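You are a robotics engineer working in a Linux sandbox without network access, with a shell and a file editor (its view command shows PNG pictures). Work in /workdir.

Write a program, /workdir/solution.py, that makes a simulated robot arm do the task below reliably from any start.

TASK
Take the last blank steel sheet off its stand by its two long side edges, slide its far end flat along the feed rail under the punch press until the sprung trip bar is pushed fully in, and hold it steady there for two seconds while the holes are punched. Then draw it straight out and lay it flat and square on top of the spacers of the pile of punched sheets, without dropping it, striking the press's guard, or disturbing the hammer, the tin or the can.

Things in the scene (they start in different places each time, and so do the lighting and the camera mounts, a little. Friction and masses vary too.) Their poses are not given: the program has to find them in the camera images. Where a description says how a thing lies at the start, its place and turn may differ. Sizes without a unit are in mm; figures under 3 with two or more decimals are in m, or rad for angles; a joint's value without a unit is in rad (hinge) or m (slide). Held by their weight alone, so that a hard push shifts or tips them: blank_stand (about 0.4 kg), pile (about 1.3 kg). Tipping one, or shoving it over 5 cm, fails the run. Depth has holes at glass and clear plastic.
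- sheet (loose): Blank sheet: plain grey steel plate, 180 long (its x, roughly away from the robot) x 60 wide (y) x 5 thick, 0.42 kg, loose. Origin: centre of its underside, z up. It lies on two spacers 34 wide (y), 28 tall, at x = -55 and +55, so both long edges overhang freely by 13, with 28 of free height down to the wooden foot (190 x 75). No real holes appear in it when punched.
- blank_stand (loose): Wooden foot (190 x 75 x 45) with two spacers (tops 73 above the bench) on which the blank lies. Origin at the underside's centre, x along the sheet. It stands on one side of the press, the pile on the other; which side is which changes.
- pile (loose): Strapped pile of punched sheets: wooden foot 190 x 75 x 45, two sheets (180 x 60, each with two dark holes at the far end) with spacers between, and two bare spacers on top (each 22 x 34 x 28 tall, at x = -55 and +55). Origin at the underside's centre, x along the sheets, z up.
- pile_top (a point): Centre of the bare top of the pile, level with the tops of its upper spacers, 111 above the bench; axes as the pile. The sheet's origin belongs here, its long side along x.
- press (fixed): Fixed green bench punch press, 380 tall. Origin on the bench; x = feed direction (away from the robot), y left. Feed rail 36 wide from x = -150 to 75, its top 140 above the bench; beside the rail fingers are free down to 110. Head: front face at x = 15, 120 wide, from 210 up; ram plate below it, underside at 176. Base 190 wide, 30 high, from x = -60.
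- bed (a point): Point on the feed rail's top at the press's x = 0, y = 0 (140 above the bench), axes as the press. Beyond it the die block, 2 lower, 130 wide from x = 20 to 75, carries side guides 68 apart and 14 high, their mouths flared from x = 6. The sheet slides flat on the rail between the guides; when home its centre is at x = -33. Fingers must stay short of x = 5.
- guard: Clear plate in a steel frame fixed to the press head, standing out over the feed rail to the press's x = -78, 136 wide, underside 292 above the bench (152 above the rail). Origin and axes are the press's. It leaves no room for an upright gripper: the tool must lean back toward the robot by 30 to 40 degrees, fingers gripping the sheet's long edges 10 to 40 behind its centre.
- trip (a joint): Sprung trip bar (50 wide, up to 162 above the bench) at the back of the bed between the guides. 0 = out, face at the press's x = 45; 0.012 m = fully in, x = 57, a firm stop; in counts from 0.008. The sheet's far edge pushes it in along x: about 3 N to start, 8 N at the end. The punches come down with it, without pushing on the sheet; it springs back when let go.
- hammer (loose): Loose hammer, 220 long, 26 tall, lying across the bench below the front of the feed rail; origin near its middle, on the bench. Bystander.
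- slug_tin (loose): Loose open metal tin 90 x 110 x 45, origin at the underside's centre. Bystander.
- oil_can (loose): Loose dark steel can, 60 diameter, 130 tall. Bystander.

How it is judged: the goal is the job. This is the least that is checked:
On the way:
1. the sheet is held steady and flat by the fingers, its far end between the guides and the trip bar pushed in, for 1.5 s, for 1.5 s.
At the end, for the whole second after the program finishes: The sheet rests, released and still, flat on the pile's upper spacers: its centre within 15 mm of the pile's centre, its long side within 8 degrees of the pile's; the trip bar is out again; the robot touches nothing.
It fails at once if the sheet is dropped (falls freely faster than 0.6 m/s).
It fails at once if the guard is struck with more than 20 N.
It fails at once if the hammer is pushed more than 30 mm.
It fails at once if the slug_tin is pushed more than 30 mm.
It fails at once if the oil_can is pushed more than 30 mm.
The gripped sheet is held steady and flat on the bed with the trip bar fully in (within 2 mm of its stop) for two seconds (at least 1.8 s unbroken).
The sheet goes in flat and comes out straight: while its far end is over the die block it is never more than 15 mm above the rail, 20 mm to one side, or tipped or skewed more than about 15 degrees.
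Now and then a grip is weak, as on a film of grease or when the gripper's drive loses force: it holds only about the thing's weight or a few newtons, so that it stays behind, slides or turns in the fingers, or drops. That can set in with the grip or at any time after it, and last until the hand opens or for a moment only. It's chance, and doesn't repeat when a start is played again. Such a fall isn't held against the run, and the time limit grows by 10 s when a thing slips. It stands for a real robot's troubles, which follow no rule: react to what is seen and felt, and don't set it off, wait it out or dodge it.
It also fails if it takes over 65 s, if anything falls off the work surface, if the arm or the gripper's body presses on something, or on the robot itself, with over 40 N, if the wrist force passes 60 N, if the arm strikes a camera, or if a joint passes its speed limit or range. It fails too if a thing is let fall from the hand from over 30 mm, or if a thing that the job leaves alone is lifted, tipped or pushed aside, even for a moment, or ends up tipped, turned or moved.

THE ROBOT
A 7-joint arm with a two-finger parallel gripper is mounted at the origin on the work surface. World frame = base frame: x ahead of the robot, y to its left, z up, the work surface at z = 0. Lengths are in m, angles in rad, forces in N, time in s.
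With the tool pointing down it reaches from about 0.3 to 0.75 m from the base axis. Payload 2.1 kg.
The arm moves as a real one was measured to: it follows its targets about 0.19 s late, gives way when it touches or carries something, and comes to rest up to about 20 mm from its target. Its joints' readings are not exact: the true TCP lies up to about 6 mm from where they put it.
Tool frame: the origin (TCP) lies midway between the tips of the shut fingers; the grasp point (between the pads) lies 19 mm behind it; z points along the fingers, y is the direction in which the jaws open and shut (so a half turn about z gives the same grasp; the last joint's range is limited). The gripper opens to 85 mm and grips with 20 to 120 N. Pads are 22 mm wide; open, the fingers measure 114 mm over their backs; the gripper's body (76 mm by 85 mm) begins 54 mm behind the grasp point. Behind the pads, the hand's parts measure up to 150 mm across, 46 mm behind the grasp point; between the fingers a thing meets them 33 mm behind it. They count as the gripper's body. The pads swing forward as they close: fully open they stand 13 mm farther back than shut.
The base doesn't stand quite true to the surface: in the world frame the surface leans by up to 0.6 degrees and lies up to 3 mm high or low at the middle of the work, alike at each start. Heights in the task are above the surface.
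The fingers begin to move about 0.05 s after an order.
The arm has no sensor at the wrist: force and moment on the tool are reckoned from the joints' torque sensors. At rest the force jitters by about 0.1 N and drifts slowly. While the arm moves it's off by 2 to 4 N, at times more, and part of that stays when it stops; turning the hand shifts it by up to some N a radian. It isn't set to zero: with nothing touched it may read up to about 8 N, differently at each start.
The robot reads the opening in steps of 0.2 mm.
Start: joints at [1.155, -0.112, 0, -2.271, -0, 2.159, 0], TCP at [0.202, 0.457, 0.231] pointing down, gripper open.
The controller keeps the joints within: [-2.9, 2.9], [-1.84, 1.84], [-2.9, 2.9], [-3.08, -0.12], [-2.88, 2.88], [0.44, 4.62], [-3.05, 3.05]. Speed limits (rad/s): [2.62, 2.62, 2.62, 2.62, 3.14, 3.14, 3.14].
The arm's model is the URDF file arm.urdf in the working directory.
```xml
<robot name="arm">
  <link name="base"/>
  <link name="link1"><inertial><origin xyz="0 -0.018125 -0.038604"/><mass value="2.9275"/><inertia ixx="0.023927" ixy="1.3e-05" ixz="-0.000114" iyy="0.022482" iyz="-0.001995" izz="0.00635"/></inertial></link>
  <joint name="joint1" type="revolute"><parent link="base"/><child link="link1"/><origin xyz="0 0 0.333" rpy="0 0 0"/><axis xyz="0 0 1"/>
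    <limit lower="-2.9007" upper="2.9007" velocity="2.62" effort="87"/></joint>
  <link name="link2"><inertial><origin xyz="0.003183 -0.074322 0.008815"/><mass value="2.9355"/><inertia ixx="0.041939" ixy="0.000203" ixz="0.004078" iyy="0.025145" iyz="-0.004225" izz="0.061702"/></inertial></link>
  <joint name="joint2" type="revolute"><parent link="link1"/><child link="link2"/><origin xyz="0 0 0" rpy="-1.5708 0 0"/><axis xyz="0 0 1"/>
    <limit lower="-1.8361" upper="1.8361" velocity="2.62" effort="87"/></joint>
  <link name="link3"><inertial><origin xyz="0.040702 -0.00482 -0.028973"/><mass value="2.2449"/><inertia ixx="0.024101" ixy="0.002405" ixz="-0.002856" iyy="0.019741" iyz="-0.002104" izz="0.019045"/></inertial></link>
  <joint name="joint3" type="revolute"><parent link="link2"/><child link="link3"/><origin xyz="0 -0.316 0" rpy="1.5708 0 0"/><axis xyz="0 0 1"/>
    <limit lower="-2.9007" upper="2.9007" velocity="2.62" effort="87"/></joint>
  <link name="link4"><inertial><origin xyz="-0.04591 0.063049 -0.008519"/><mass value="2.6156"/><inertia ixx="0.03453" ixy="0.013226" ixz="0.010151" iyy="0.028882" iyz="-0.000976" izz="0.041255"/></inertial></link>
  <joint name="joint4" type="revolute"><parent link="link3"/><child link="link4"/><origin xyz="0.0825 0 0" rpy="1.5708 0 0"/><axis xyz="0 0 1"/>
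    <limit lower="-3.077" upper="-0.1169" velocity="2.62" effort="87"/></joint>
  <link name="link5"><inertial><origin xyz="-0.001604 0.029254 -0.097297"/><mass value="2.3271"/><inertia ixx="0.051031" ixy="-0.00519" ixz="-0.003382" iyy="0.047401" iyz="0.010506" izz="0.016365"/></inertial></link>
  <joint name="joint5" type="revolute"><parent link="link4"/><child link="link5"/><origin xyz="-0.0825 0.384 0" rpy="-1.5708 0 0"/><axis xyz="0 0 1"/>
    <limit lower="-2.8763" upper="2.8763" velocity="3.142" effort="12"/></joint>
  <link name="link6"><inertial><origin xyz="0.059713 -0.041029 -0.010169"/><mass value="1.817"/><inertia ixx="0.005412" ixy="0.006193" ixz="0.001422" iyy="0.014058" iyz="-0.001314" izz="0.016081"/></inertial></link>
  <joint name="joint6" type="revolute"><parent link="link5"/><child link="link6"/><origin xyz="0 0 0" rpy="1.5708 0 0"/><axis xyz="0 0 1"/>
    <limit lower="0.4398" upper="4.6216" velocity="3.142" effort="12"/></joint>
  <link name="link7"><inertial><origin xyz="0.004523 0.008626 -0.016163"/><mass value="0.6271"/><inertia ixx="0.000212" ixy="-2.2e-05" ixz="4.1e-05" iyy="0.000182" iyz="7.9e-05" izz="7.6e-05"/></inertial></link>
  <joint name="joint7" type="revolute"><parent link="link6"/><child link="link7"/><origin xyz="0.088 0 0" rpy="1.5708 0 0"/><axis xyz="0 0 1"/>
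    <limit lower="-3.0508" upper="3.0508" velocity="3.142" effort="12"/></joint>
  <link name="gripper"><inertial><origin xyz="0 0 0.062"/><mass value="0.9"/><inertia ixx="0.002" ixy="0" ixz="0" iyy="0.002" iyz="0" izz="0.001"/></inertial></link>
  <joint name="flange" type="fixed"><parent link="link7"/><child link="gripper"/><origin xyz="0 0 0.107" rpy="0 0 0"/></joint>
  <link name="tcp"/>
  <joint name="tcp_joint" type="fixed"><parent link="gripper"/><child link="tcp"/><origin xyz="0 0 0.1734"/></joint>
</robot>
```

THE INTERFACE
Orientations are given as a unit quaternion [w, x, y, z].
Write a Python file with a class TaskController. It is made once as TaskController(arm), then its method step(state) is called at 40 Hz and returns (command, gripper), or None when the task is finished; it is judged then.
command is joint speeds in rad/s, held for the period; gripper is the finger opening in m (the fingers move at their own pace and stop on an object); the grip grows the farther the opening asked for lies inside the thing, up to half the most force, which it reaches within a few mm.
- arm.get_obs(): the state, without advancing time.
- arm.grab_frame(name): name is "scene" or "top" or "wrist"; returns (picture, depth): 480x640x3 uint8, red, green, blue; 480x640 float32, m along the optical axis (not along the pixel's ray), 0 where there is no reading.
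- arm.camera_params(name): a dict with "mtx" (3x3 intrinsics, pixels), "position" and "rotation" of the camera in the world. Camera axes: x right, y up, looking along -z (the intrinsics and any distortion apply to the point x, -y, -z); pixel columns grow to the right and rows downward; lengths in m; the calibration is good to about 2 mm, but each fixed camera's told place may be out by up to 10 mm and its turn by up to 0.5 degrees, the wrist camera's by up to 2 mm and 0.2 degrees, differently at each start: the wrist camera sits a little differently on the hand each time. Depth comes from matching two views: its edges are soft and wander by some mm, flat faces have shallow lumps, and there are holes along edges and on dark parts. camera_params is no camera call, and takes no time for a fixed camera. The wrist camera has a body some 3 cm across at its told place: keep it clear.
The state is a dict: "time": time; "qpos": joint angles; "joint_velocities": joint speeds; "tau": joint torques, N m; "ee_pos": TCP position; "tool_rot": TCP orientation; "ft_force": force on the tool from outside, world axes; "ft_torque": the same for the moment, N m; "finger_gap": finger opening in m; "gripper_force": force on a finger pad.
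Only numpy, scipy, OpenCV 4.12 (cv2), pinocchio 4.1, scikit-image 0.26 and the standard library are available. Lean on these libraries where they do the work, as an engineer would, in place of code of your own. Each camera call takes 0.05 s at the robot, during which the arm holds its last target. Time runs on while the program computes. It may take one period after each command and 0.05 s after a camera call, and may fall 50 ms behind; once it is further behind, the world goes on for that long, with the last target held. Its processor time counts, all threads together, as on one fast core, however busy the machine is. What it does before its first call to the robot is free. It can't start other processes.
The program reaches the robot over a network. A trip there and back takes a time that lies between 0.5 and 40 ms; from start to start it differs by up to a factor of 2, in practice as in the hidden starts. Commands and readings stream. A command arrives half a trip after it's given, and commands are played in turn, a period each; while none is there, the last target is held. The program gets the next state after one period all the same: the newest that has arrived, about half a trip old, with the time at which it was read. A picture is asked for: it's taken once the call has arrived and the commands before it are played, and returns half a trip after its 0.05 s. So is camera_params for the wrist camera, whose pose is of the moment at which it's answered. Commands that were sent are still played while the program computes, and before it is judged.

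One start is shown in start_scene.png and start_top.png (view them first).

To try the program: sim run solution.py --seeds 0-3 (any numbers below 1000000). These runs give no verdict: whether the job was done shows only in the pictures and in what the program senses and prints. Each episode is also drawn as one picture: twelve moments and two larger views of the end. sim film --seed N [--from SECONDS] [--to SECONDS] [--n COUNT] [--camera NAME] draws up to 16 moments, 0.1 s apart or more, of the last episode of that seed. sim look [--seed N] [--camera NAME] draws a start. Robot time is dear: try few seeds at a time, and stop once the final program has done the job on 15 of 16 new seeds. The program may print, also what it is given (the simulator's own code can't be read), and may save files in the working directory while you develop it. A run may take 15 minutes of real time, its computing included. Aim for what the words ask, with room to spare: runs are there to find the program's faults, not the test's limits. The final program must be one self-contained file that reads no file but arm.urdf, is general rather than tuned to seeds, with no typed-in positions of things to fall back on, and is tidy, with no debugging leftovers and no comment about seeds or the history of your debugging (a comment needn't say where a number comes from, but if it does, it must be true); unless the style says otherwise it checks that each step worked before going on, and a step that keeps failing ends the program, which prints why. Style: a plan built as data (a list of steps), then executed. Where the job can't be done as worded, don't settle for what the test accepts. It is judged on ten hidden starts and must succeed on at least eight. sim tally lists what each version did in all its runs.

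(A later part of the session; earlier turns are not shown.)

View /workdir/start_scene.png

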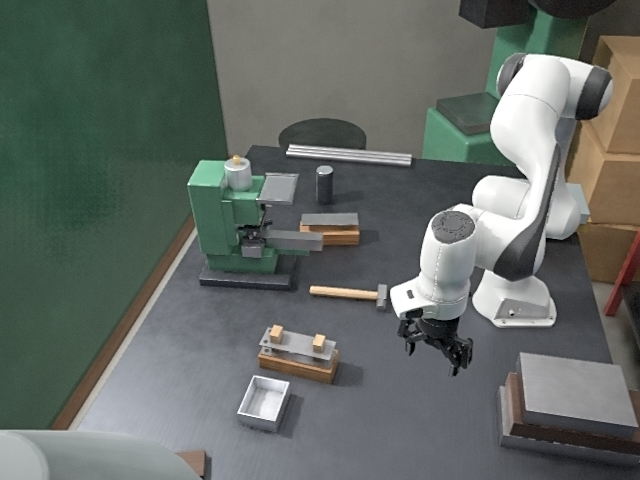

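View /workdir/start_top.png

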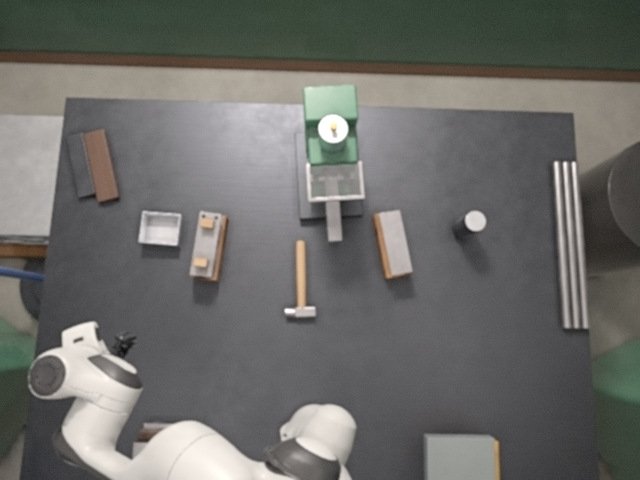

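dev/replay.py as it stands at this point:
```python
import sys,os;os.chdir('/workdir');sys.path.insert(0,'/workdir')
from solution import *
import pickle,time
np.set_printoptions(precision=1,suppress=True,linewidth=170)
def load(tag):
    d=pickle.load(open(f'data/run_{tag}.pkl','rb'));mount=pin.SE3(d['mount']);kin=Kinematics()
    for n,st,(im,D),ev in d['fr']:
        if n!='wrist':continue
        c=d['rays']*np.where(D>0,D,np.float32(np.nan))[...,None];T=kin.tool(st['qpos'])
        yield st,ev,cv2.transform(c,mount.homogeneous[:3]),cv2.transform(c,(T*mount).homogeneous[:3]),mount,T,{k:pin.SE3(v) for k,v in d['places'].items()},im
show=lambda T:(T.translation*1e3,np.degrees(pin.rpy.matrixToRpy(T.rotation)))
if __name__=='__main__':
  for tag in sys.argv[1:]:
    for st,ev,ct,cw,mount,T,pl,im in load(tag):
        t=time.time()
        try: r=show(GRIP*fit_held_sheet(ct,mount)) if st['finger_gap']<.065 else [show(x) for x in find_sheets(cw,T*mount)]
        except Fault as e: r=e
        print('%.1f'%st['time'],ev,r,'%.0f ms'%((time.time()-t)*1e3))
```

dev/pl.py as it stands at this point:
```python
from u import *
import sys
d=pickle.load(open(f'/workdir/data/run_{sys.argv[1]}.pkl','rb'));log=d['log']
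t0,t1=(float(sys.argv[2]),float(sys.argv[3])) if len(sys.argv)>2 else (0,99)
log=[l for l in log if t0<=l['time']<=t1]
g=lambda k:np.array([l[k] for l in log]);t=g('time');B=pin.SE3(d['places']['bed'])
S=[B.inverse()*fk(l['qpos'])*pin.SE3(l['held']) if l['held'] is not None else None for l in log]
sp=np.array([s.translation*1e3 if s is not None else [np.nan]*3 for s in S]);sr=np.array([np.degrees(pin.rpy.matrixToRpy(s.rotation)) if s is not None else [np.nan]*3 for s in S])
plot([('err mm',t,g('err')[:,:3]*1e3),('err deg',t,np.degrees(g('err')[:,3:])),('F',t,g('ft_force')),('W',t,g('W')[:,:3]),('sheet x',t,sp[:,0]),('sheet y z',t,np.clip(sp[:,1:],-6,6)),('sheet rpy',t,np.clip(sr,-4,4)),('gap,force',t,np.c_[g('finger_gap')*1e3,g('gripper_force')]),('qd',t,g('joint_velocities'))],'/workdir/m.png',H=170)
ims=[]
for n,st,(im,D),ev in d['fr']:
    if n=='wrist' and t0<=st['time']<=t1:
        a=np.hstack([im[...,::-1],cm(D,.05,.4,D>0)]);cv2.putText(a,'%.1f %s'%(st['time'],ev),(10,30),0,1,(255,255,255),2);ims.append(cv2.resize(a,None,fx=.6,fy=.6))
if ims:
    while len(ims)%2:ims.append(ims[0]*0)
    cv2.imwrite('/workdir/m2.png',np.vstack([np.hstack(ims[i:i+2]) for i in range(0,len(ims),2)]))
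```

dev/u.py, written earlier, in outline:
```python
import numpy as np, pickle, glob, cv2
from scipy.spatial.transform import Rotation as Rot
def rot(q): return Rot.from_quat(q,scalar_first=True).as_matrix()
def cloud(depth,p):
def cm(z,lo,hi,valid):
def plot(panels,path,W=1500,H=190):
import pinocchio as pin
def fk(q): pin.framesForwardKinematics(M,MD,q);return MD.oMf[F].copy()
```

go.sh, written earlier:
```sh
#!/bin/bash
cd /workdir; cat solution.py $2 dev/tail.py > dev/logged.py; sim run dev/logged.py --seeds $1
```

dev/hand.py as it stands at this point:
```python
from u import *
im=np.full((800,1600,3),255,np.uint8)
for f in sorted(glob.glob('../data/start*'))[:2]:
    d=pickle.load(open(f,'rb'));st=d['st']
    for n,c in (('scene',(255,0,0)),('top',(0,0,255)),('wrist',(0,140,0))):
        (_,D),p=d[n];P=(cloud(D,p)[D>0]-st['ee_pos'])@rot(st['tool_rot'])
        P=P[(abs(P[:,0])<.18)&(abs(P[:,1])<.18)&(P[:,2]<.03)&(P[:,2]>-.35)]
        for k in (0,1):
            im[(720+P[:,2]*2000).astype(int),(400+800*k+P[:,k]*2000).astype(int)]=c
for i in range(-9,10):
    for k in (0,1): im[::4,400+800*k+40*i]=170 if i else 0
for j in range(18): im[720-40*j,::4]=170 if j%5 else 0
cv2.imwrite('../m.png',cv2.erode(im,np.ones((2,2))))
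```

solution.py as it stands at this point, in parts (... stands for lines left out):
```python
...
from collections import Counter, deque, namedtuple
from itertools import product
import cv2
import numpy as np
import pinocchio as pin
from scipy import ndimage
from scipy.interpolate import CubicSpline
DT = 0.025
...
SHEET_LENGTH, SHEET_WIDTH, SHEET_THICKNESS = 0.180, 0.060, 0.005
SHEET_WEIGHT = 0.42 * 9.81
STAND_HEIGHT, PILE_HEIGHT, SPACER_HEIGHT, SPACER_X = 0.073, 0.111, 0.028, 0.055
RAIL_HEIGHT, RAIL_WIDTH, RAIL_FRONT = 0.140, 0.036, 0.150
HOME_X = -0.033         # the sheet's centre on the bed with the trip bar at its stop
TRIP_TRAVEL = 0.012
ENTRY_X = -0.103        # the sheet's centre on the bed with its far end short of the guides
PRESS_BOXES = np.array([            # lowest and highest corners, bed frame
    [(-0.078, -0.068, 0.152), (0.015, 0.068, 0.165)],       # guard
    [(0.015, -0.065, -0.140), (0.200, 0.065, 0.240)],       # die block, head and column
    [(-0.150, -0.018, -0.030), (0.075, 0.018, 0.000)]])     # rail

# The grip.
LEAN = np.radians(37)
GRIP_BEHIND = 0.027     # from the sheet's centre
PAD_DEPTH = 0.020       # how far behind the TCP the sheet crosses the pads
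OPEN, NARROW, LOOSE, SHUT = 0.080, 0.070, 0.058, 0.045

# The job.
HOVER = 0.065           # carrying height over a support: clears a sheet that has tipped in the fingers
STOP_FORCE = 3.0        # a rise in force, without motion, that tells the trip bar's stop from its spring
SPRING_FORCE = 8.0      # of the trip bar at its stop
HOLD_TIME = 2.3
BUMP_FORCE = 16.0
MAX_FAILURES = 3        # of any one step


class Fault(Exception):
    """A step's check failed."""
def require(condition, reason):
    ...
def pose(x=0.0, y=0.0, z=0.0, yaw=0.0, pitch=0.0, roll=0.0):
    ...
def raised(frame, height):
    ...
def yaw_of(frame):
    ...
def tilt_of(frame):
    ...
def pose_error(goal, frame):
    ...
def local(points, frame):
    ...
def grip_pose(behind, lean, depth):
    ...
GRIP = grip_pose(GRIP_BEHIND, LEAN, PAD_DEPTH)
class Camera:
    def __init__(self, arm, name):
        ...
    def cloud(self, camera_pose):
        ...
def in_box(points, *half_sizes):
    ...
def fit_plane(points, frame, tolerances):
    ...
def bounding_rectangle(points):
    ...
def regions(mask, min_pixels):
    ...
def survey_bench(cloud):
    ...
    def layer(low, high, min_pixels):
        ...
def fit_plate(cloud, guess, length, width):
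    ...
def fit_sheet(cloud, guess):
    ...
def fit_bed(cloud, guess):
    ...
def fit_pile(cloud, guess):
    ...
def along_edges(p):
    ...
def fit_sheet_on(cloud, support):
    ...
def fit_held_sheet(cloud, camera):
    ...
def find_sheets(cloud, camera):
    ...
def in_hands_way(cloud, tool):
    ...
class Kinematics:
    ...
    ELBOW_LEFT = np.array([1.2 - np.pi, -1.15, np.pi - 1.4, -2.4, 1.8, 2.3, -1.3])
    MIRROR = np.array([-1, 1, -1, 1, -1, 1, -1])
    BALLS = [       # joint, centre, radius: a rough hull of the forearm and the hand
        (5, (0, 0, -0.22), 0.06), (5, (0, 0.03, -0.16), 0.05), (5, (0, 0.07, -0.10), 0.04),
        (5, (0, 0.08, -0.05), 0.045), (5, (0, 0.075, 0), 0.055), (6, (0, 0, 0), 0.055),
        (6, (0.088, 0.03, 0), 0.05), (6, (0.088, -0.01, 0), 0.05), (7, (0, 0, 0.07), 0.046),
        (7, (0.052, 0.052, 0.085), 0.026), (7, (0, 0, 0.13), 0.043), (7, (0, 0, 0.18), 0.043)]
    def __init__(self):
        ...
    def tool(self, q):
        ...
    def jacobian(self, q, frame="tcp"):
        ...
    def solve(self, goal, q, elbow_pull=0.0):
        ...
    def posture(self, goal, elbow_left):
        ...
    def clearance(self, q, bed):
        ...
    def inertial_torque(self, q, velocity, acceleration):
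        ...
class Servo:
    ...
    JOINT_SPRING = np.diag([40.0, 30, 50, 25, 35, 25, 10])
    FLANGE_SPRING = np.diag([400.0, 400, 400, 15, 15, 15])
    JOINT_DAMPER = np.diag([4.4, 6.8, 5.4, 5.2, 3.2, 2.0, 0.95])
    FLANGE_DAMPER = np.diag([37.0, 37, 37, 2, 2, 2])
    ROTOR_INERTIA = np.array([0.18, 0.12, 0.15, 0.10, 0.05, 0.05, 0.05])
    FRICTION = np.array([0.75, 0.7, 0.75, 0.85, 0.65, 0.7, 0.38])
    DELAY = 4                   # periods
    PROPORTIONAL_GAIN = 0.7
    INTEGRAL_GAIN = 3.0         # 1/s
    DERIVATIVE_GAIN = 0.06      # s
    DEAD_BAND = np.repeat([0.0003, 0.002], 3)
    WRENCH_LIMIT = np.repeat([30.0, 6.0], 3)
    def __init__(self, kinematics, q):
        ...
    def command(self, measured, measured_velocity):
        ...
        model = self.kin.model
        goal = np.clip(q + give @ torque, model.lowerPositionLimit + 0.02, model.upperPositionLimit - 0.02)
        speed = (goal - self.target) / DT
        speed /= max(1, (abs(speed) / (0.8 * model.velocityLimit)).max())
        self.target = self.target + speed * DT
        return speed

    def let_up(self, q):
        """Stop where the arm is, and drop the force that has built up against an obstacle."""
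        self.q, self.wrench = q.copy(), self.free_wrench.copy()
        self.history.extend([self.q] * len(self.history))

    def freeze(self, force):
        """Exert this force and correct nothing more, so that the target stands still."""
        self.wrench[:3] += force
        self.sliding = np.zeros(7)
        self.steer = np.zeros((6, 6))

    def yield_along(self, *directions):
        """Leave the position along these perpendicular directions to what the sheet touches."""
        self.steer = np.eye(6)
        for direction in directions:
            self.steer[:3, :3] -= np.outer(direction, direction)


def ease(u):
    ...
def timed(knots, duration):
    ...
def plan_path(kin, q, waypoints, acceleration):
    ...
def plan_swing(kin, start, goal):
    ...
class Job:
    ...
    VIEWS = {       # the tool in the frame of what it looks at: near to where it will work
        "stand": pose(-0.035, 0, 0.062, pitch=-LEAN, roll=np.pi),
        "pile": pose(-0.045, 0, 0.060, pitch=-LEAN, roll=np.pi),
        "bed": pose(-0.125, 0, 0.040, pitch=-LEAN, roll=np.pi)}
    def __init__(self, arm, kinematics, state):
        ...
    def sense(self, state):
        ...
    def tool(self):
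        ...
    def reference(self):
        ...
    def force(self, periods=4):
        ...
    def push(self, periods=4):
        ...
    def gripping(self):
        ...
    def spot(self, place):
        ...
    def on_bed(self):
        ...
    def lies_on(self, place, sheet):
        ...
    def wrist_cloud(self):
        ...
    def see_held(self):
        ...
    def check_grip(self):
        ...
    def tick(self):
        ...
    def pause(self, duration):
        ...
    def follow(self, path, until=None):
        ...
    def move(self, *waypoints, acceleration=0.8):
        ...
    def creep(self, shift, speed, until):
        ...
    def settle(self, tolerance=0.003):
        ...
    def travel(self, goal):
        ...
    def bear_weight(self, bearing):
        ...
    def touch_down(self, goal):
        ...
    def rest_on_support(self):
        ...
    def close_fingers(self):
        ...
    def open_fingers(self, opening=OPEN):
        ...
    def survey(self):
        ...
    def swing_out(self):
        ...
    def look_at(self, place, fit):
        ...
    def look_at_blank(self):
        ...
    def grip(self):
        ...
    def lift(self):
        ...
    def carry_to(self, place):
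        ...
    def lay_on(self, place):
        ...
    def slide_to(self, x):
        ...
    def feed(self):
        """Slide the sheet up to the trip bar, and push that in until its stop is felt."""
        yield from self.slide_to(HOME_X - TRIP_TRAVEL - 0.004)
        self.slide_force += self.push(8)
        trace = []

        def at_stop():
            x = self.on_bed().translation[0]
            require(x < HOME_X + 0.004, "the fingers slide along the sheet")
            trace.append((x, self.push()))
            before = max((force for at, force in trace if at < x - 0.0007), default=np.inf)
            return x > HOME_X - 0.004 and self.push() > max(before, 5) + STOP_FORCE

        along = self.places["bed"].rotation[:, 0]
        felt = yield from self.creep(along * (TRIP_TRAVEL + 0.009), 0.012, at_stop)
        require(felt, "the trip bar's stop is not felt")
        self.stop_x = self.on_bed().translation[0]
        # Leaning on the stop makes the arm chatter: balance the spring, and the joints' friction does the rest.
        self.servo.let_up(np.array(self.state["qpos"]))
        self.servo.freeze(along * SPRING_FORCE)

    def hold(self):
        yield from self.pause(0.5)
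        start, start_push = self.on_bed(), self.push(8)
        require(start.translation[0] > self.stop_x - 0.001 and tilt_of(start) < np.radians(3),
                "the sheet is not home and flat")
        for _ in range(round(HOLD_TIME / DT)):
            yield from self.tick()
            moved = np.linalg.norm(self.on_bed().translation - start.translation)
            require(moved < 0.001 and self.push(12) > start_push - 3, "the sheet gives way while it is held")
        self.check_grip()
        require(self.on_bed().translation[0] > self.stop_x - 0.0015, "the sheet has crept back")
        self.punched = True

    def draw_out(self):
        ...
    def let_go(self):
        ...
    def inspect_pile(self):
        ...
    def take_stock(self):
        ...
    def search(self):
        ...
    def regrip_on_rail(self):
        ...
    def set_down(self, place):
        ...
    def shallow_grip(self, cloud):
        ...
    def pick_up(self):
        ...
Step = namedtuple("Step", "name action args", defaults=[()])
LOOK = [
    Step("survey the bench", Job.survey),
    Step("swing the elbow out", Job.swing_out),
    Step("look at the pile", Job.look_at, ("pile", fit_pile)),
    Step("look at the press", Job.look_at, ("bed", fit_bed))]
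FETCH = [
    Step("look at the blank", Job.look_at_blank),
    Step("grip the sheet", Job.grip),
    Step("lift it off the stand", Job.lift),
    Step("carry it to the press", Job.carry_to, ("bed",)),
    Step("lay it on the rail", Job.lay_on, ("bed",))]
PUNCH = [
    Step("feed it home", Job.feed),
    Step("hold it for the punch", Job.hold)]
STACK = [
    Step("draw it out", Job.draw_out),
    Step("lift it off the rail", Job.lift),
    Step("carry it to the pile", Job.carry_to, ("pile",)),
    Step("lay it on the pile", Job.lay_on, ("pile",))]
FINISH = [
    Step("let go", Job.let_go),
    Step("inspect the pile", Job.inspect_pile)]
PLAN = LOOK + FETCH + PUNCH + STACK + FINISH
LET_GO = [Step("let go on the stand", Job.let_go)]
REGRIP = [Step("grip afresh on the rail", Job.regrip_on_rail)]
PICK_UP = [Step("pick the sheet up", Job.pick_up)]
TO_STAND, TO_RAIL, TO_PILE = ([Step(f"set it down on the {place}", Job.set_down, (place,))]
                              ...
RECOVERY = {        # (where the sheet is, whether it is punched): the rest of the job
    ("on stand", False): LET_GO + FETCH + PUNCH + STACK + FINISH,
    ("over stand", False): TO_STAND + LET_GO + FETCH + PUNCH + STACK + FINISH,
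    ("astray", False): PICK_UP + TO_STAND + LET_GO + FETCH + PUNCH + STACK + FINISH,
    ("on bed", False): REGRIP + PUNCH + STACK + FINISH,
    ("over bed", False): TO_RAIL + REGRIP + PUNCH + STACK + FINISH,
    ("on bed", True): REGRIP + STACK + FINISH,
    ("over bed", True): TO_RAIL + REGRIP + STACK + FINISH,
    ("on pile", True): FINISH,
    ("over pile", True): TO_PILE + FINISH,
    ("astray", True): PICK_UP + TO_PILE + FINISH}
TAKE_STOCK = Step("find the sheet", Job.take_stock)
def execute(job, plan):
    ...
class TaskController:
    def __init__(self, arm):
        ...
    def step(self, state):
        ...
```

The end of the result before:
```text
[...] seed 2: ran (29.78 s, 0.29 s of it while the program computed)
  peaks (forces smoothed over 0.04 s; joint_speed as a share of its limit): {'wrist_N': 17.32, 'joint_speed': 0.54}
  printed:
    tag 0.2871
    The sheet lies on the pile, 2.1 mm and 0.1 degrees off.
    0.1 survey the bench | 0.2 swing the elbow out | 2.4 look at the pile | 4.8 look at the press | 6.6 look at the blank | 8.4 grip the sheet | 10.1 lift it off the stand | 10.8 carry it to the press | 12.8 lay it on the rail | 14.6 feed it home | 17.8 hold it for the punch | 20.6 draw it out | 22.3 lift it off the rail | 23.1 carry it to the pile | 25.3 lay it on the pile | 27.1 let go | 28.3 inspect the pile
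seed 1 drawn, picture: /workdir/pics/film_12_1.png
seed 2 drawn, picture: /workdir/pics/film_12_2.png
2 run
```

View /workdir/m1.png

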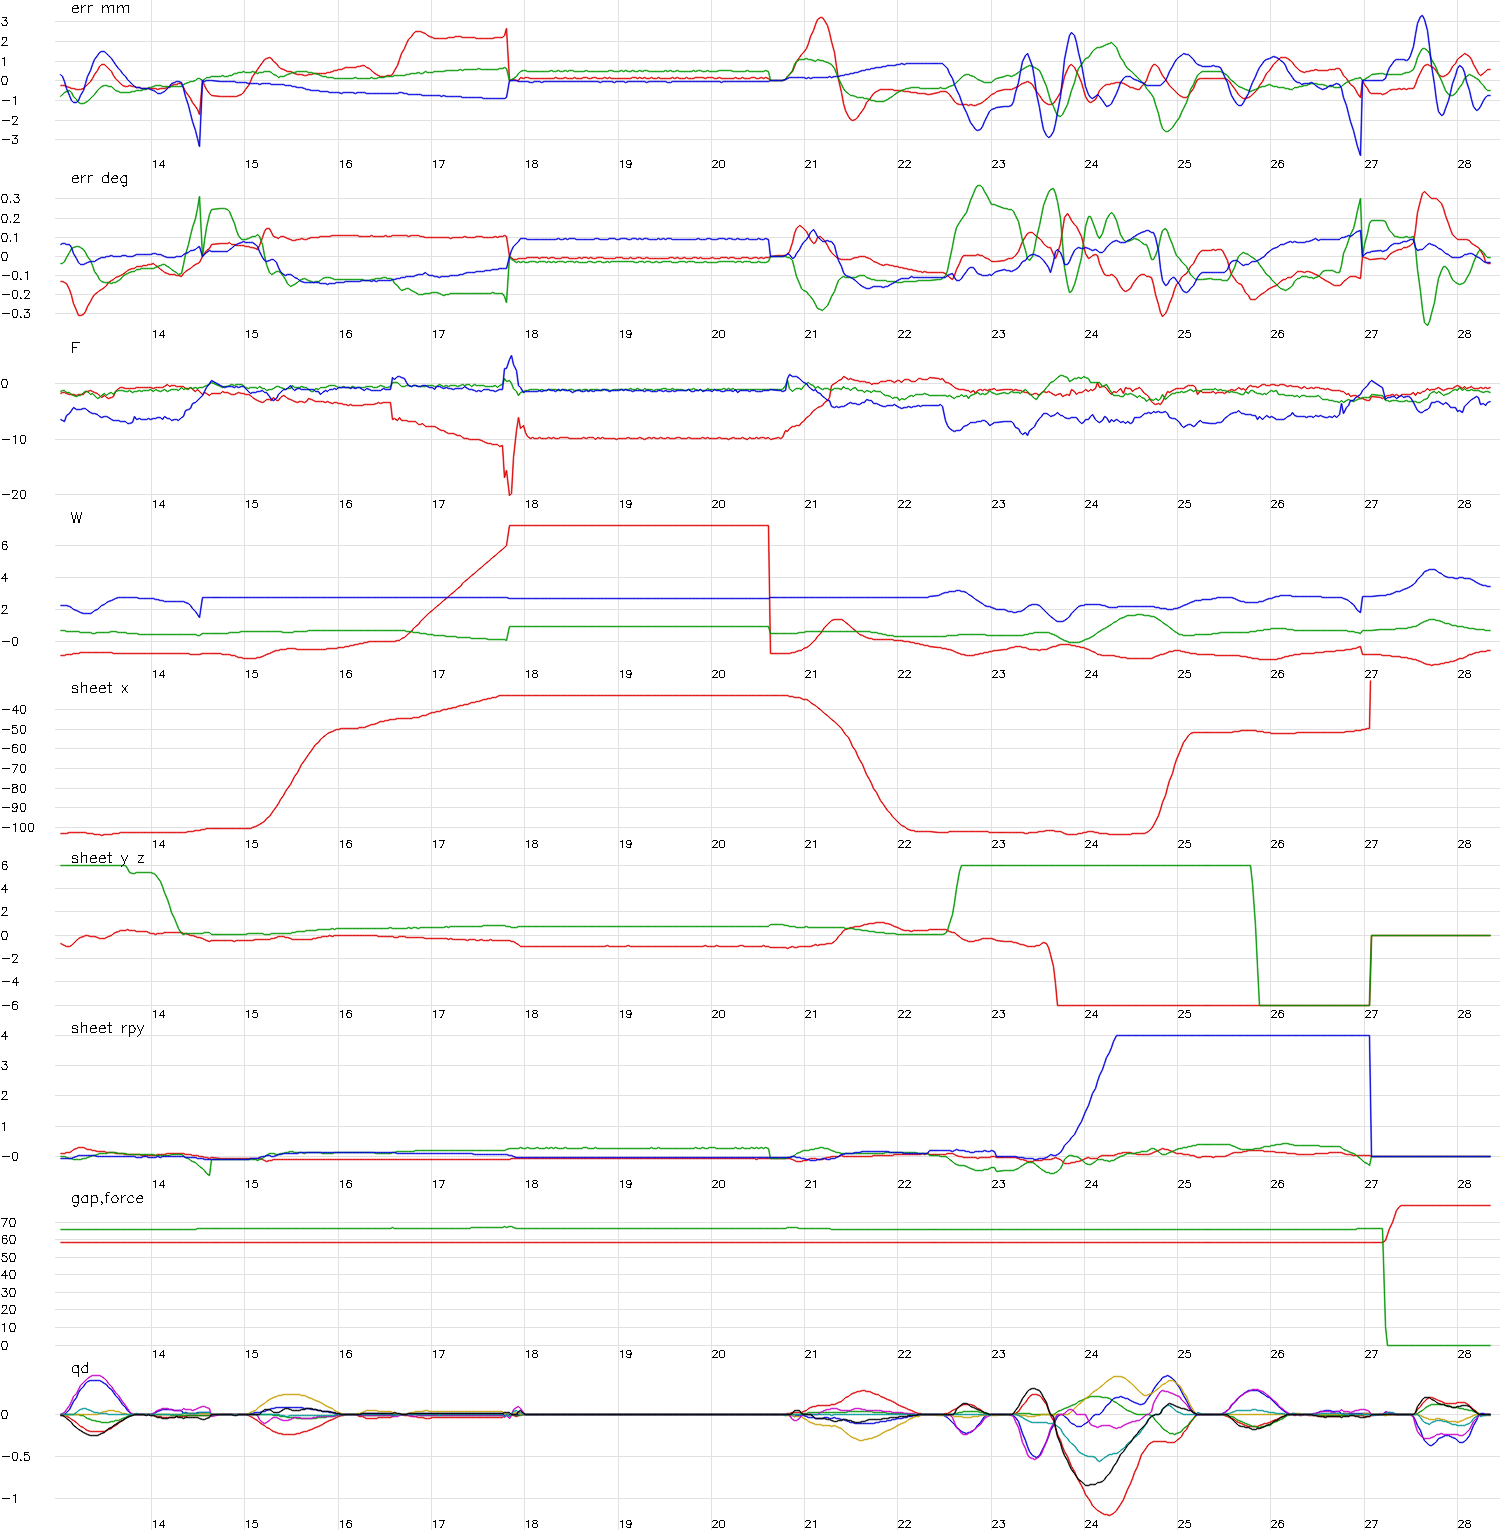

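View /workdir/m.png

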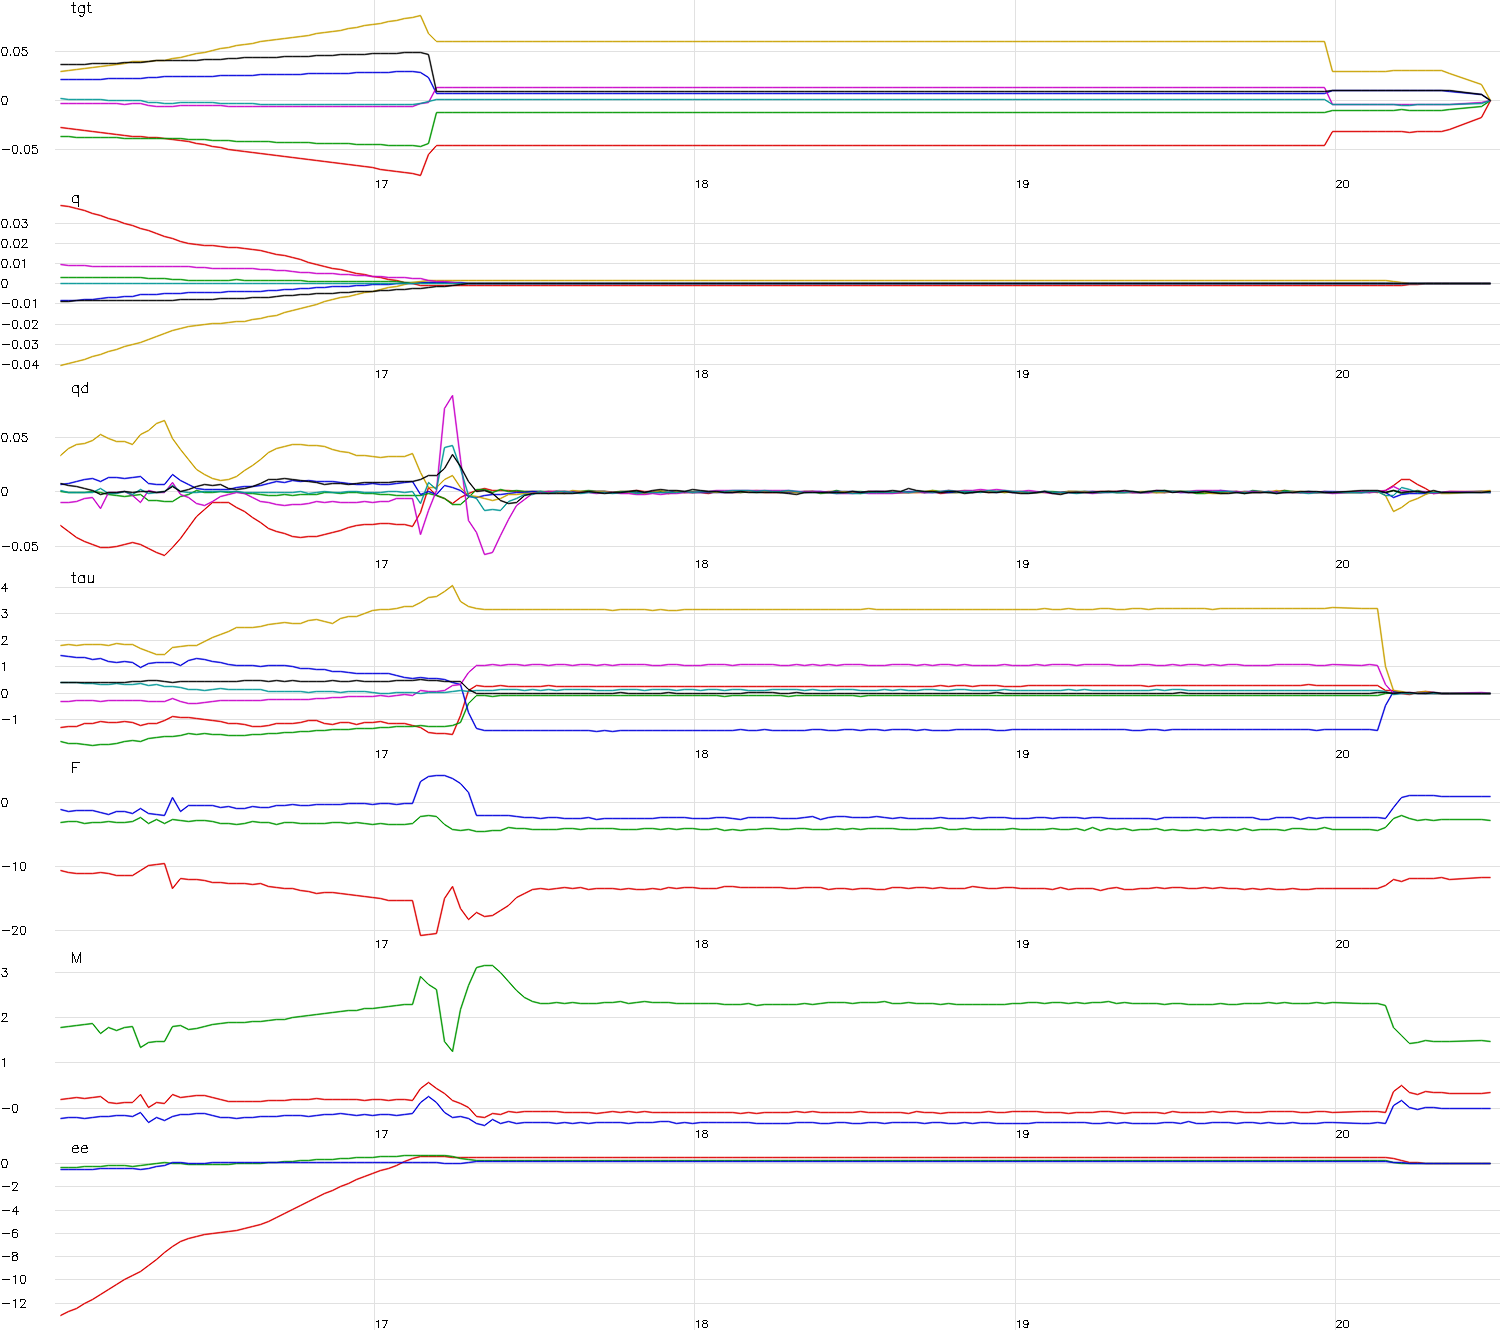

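```bash
cd /workdir; OMP_NUM_THREADS=1 python3 dev/replay.py 0.2721; cd dev; python3 pl.py 0.2721 13 29
```

View /workdir/m.png

View /workdir/pics/film_12_1.png

```text
3.0 look at the pile [] 136 ms
4.7 look at the press [] 105 ms
7.0 look at the blank [(array([ 607.7, -297.2,   73.1]), array([-1.4,  0.7,  4.6]))] 110 ms
8.8 grip the sheet (array([0.7, 0.8, 0.3]), array([-0.2, -0.1,  0.1])) 295 ms
9.6 lift it off the stand (array([0.6, 0.8, 0. ]), array([-0.2,  0.4,  0.1])) 113 ms
12.1 carry it to the press (array([0.5, 0.9, 0.1]), array([-0.3,  0.4,  0.1])) 98 ms
13.9 lay it on the rail (array([ 0.5,  0.7, -0.1]), array([-0.2,  0.9,  0. ])) 101 ms
20.0 hold it for the punch (array([-1.6,  0.7, -0.6]), array([0.1, 0.6, 0. ])) 53 ms
20.4 find the sheet (array([-1.6,  0.7, -0.5]), array([0.2, 0.5, 0.1])) 64 ms
21.2 grip afresh on the rail [] 102 ms
22.2 grip afresh on the rail (array([-0.2,  0.8, -0.7]), array([0.1, 0.2, 0.1])) 68 ms
27.1 hold it for the punch (array([-0.2,  0.7, -0.6]), array([ 0.2, -0.2,  0.1])) 61 ms
28.9 draw it out (array([-0.3,  0.8, -0.6]), array([ 0.2, -0.1,  0.1])) 53 ms
29.6 lift it off the rail (array([-0.3,  0.8, -1. ]), array([0.2, 0.7, 0.2])) 52 ms
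31.8 carry it to the pile (array([-0.4,  0.7, -1. ]), array([0.1, 0.6, 0.1])) 59 ms
33.7 lay it on the pile (array([-0.2,  0.6, -1.3]), array([0.1, 1.2, 0. ])) 59 ms
35.0 inspect the pile [(array([502.1, 276.5, 111. ]), array([-1.6,  0. ,  1.9]))] 135 ms
```

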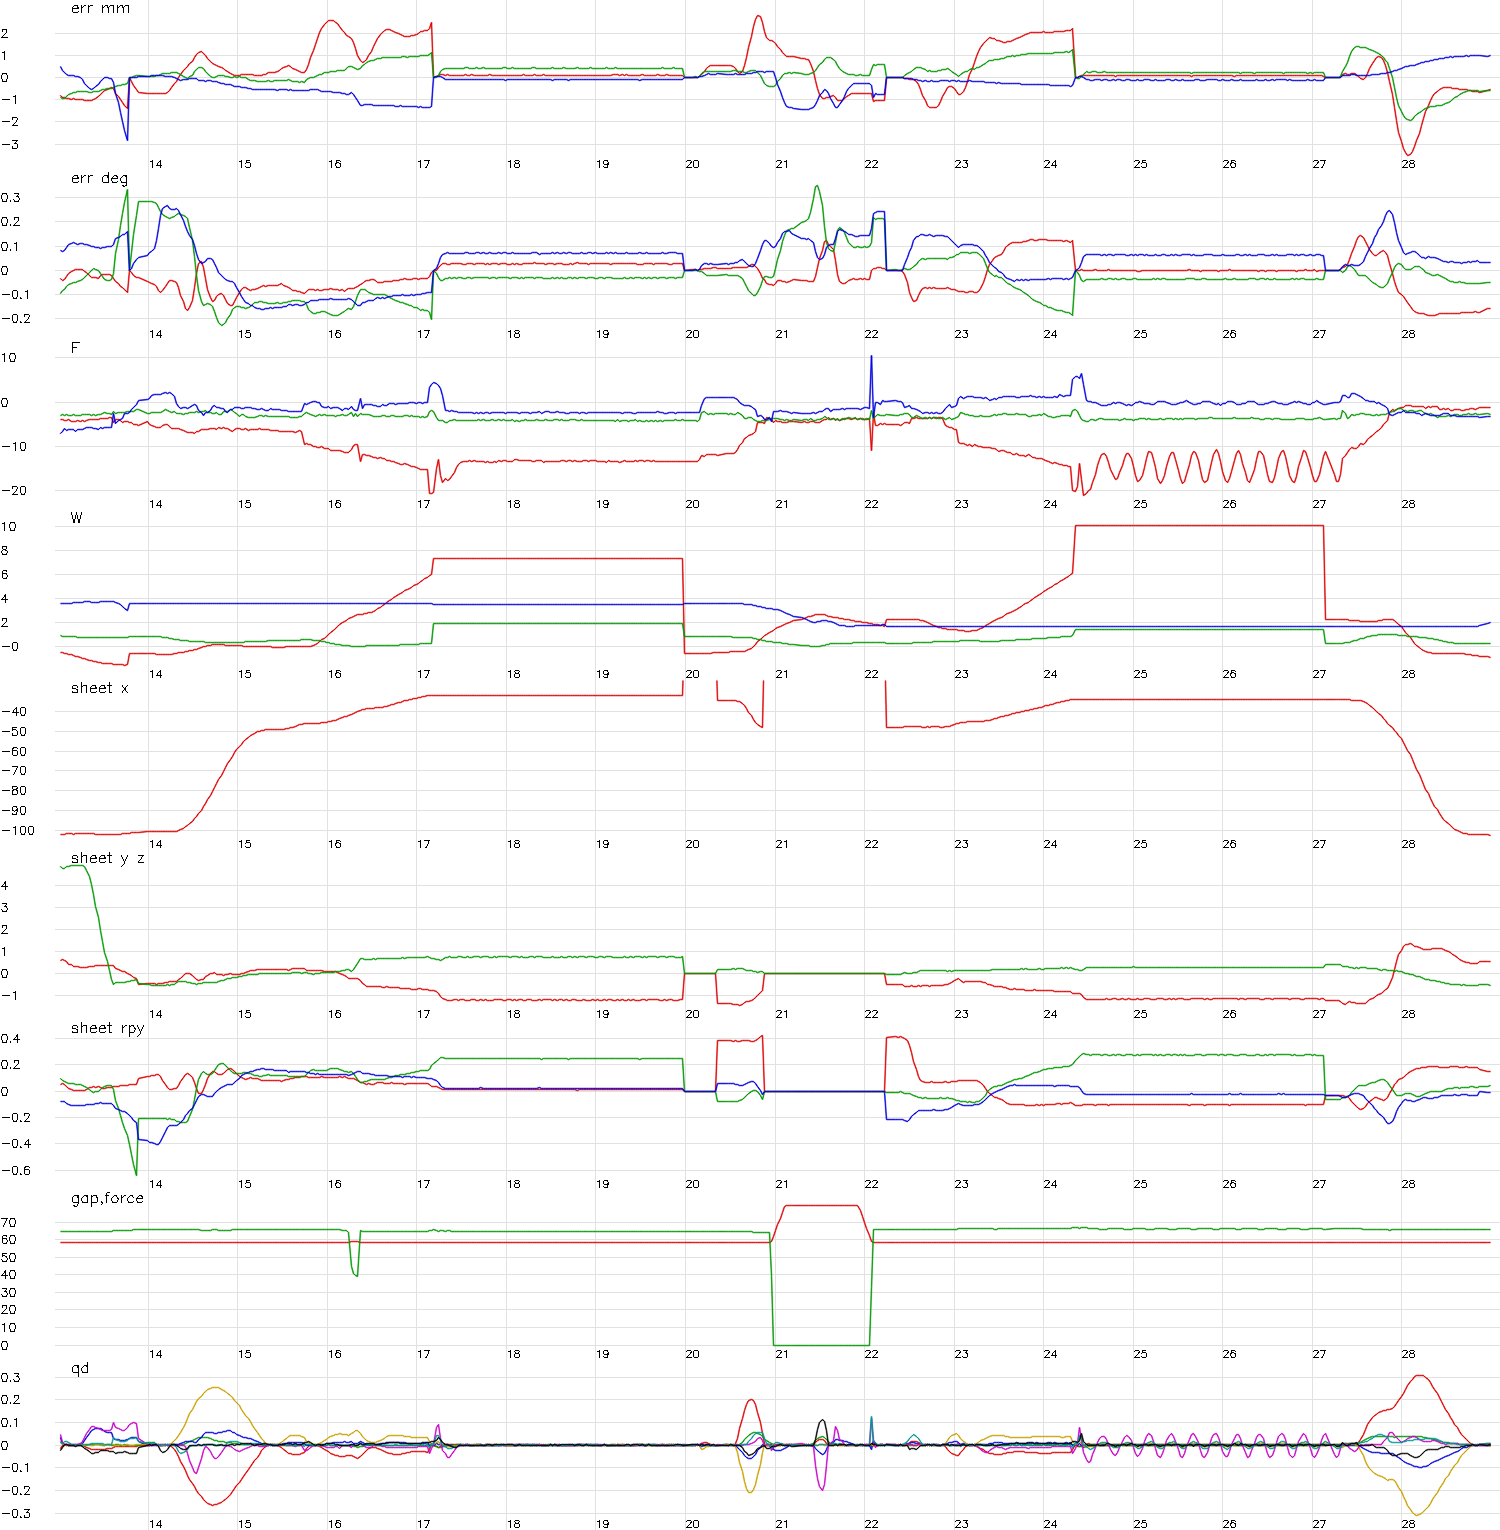

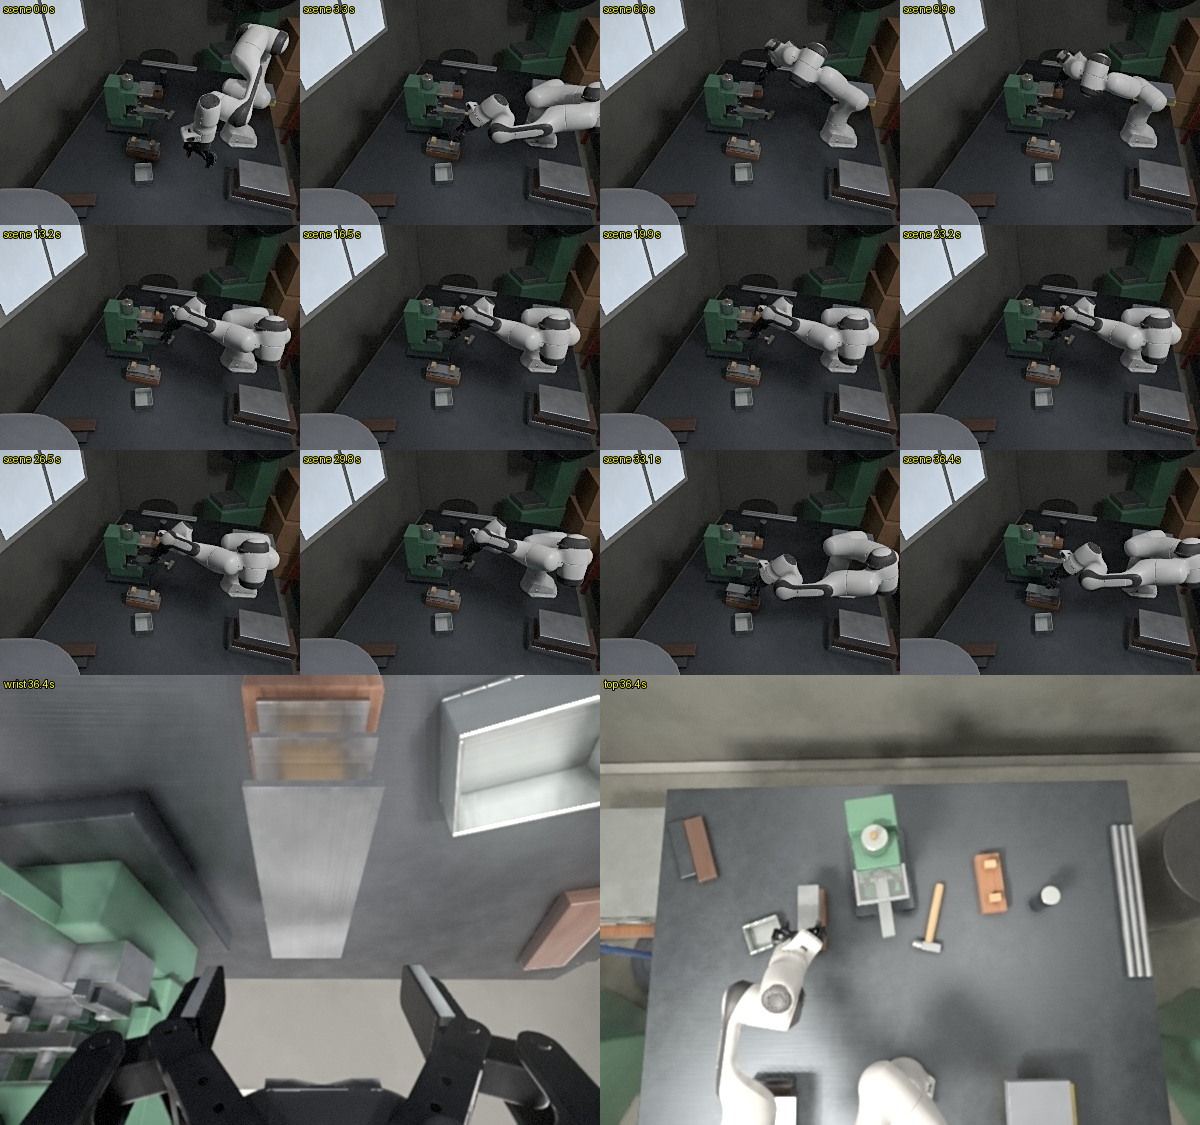

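```bash
cd /workdir; python3 - <<'E'
s=open('solution.py').read()
def between(s,a,b,new):
    i=s.index(a);j=s.index(b,i) if b else len(s);return s[:i]+new+s[j:]
s=between(s,"    def let_up","    def yield_along",'''    def stop_at(self, q):
        self.q = q.copy()
        self.history.extend([self.q] * len(self.history))

    def let_up(self, q):
        """Stop where the arm is, and drop the force that has built up against an obstacle."""
        self.stop_at(q)
        self.wrench = self.free_wrench.copy()

    def freeze(self, q):
        """Stop where the arm is, keep up the present force, and correct nothing more."""
        self.stop_at(q)
        self.sliding = np.zeros(7)
        self.steer = np.zeros((6, 6))

''')
s=between(s,"        # Leaning on the stop","        start, start_push",'''        # Leaning on the stop makes the arm chatter: only balance the spring, and let friction do the rest.
        self.servo.freeze(np.array(self.state["qpos"]))
        for _ in range(3):
            yield from self.pause(0.6)
            if np.std(np.array(self.forces) @ along) < 1.0:
                break
            self.servo.wrench[:3] -= 1.5 * along

    def hold(self):
''')
s=s.replace("SPRING_FORCE = 8.0      # of the trip bar at its stop\n","")
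open('solution.py','w').write(s)
E
cat > dev/inj_sweep.py <<'E'

def _sweep(job):
    for o in (.056,.057,.058,.0585,.059,.0595,.060,.0605,.061,.058,.045):
        job.opening=o
        for _ in range(10): yield
        print(o,job.state['finger_gap'],round(job.state['gripper_force'],1))
PLAN.insert(6,Step('sweep',_sweep))
E
dev/go.sh 0 dev/inj_sweep.py
cd dev; cat > bg.py <<'E'
from u import *
im=np.full((800,1600,3),255,np.uint8)
for f in sorted(glob.glob('../data/start*')):
    d=pickle.load(open(f,'rb'))
    for n in('scene','top'):
        (_,D),p=d[n];P=cloud(D,p)[D>0];P=P[(abs(P[:,0])<.99)&(abs(P[:,1])<.99)&(P[:,2]>.03)]
        for k,m in enumerate((P[:,2]>.25,P[:,2]<.25)):
            Q=P[m];im[(400-Q[:,0]*400).astype(int),(400+800*k-Q[:,1]*400).astype(int)]=cm(Q[:,2:3],0,.9 if k==0 else .25,np.ones((len(Q),1),bool))[:,0]
cv2.circle(im,(400,400),160,(0,0,0));cv2.imwrite('../m.png',im)
E
python3 bg.py
```

View /workdir/m.png

```text
seed 0: ran (32.18 s, 0.1 s of it while the program computed)
  peaks (forces smoothed over 0.04 s; joint_speed as a share of its limit): {'wrist_N': 16.72, 'joint_speed': 0.54}
  printed:
    tag 0.2945
    0.056 0.058473000000000004 65.0
    0.057 0.058473000000000004 65.0
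    0.058 0.058473000000000004 65.0
    0.0585 0.058692 54.4
    0.059 0.05913 36.4
    0.0595 0.059568 18.3
    0.06 0.060006000000000004 0.8
    0.0605 0.060444000000000005 0.3
    0.061 0.061101 0.2
    0.058 0.058911000000000005 48.1
    0.045 0.058473000000000004 63.9
    The sheet lies on the pile, 2.8 mm and 0.1 degrees off.
    0.0 survey the bench | 0.0 swing the elbow out | 2.3 look at the pile | 3.6 look at the press | 5.5 look at the blank | 7.5 grip the sheet | 9.3 sweep | 12.1 lift it off the stand | 12.8 carry it to the press | 14.9 lay it on the rail | 16.7 feed it home | 20.4 hold it for the punch | 22.7 draw it out | 24.4 lift it off the rail | 25.2 carry it to the pile | 27.6 lay it on the pile | 29.5 let go | 30.7 inspect the pile
seed 0 drawn, picture: /workdir/pics/film_13_0.png
1 run
```

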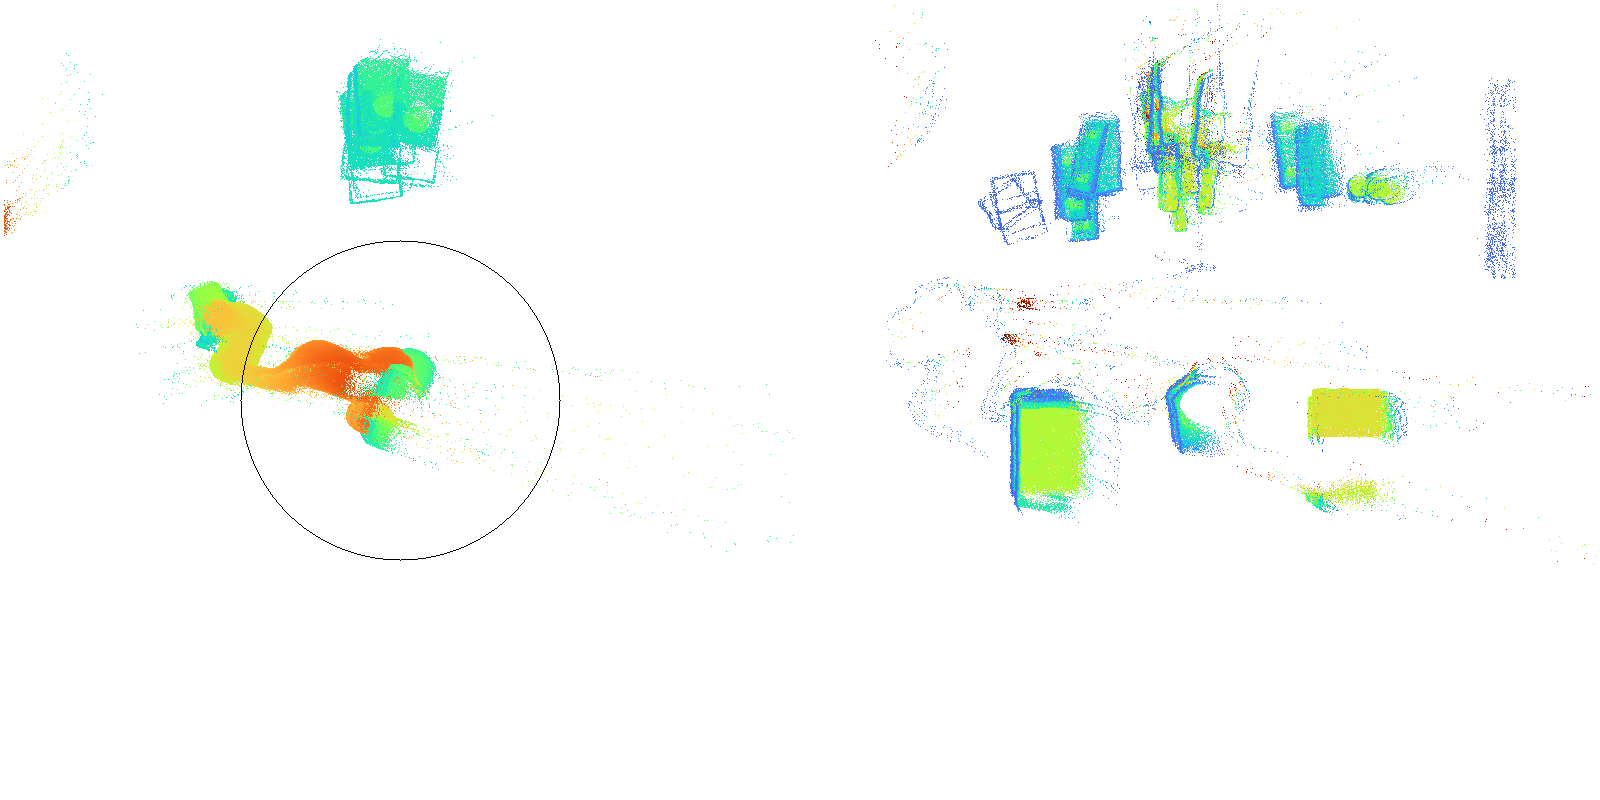

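```bash
cd /workdir; sed -i 's/OPEN, NARROW, LOOSE, SHUT = 0.080, 0.070, 0.058, 0.045/OPEN, NARROW, LOOSE, SHUT = 0.080, 0.070, 0.0594, 0.045/' solution.py
cat > dev/inj.sh <<'E'
#!/bin/bash
# seed step delay duration opening
cd /workdir; cat solution.py dev/tail.py > dev/logged.py; cat >> dev/logged.py <<P
_T2=TaskController
class TaskController(_T2):
    done=False
    def step(s,st):
        r=super().step(st)
        t0=next((t for t,n in _EV if n=="$2"),None)
        if r is None or t0 is None or s.done or st['time']<t0+$3: return r
        if st['time']>t0+$3+$4 or r[1]>.065: s.done=True;return r
        return r[0],$5
P
sim run dev/logged.py --seeds $1
E
chmod +x dev/inj.sh
dev/inj.sh 3 "lift it off the stand" 0 99 0.05994;  dev/inj.sh 4 "carry it to the press" 0.5 0.4 0.05990
```

```text
seed 3: ran (35.28 s, 0.21 s of it while the program computed)
  peaks (forces smoothed over 0.04 s; joint_speed as a share of its limit): {'wrist_N': 29.07, 'joint_speed': 0.55}
  printed:
    tag 0.2996
    9.6 s, lift it off the stand: the sheet has slid 6 mm and turned 11 degrees in the fingers
    10.0 s, the sheet is over stand
    The sheet lies on the pile, 2.8 mm and 0.1 degrees off.
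    0.0 survey the bench | 0.0 swing the elbow out | 2.4 look at the pile | 3.2 look at the press | 4.7 look at the blank | 7.1 grip the sheet | 8.9 lift it off the stand | 9.6 find the sheet | 10.0 set it down on the stand | 11.5 let go on the stand | 12.7 look at the blank | 13.1 grip the sheet | 14.9 lift it off the stand | 15.8 carry it to the press | 18.2 lay it on the rail | 20.0 feed it home | 23.7 hold it for the punch | 26.0 draw it out | 27.7 lift it off the rail | 28.4 carry it to the pile | 30.6 lay it on the pile | 32.5 let go | 33.7 inspect the pile
seed 3 drawn, picture: /workdir/pics/film_14_3.png
1 run
seed 4: ran (44.8 s, 0.37 s of it while the program computed)
  peaks (forces smoothed over 0.04 s; joint_speed as a share of its limit): {'wrist_N': 18.67, 'joint_speed': 0.57}
  printed:
    tag 0.2740
    10.1 s, carry it to the press: the sheet has left the fingers
    12.2 s, the sheet is astray
    The sheet lies on the pile, 2.5 mm and 0.1 degrees off.
    0.0 survey the bench | 0.0 swing the elbow out | 2.1 look at the pile | 2.9 look at the press | 4.5 look at the blank | 6.5 grip the sheet | 8.3 lift it off the stand | 9.1 carry it to the press | 10.1 find the sheet | 12.2 pick the sheet up | 18.0 set it down on the stand | 20.6 let go on the stand | 21.8 look at the blank | 22.9 grip the sheet | 24.7 lift it off the stand | 25.5 carry it to the press | 27.6 lay it on the rail | 29.5 feed it home | 33.1 hold it for the punch | 35.4 draw it out | 37.1 lift it off the rail | 37.8 carry it to the pile | 40.0 lay it on the pile | 41.9 let go | 43.1 inspect the pile
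seed 4 drawn, picture: /workdir/pics/film_15_4.png
1 run
```

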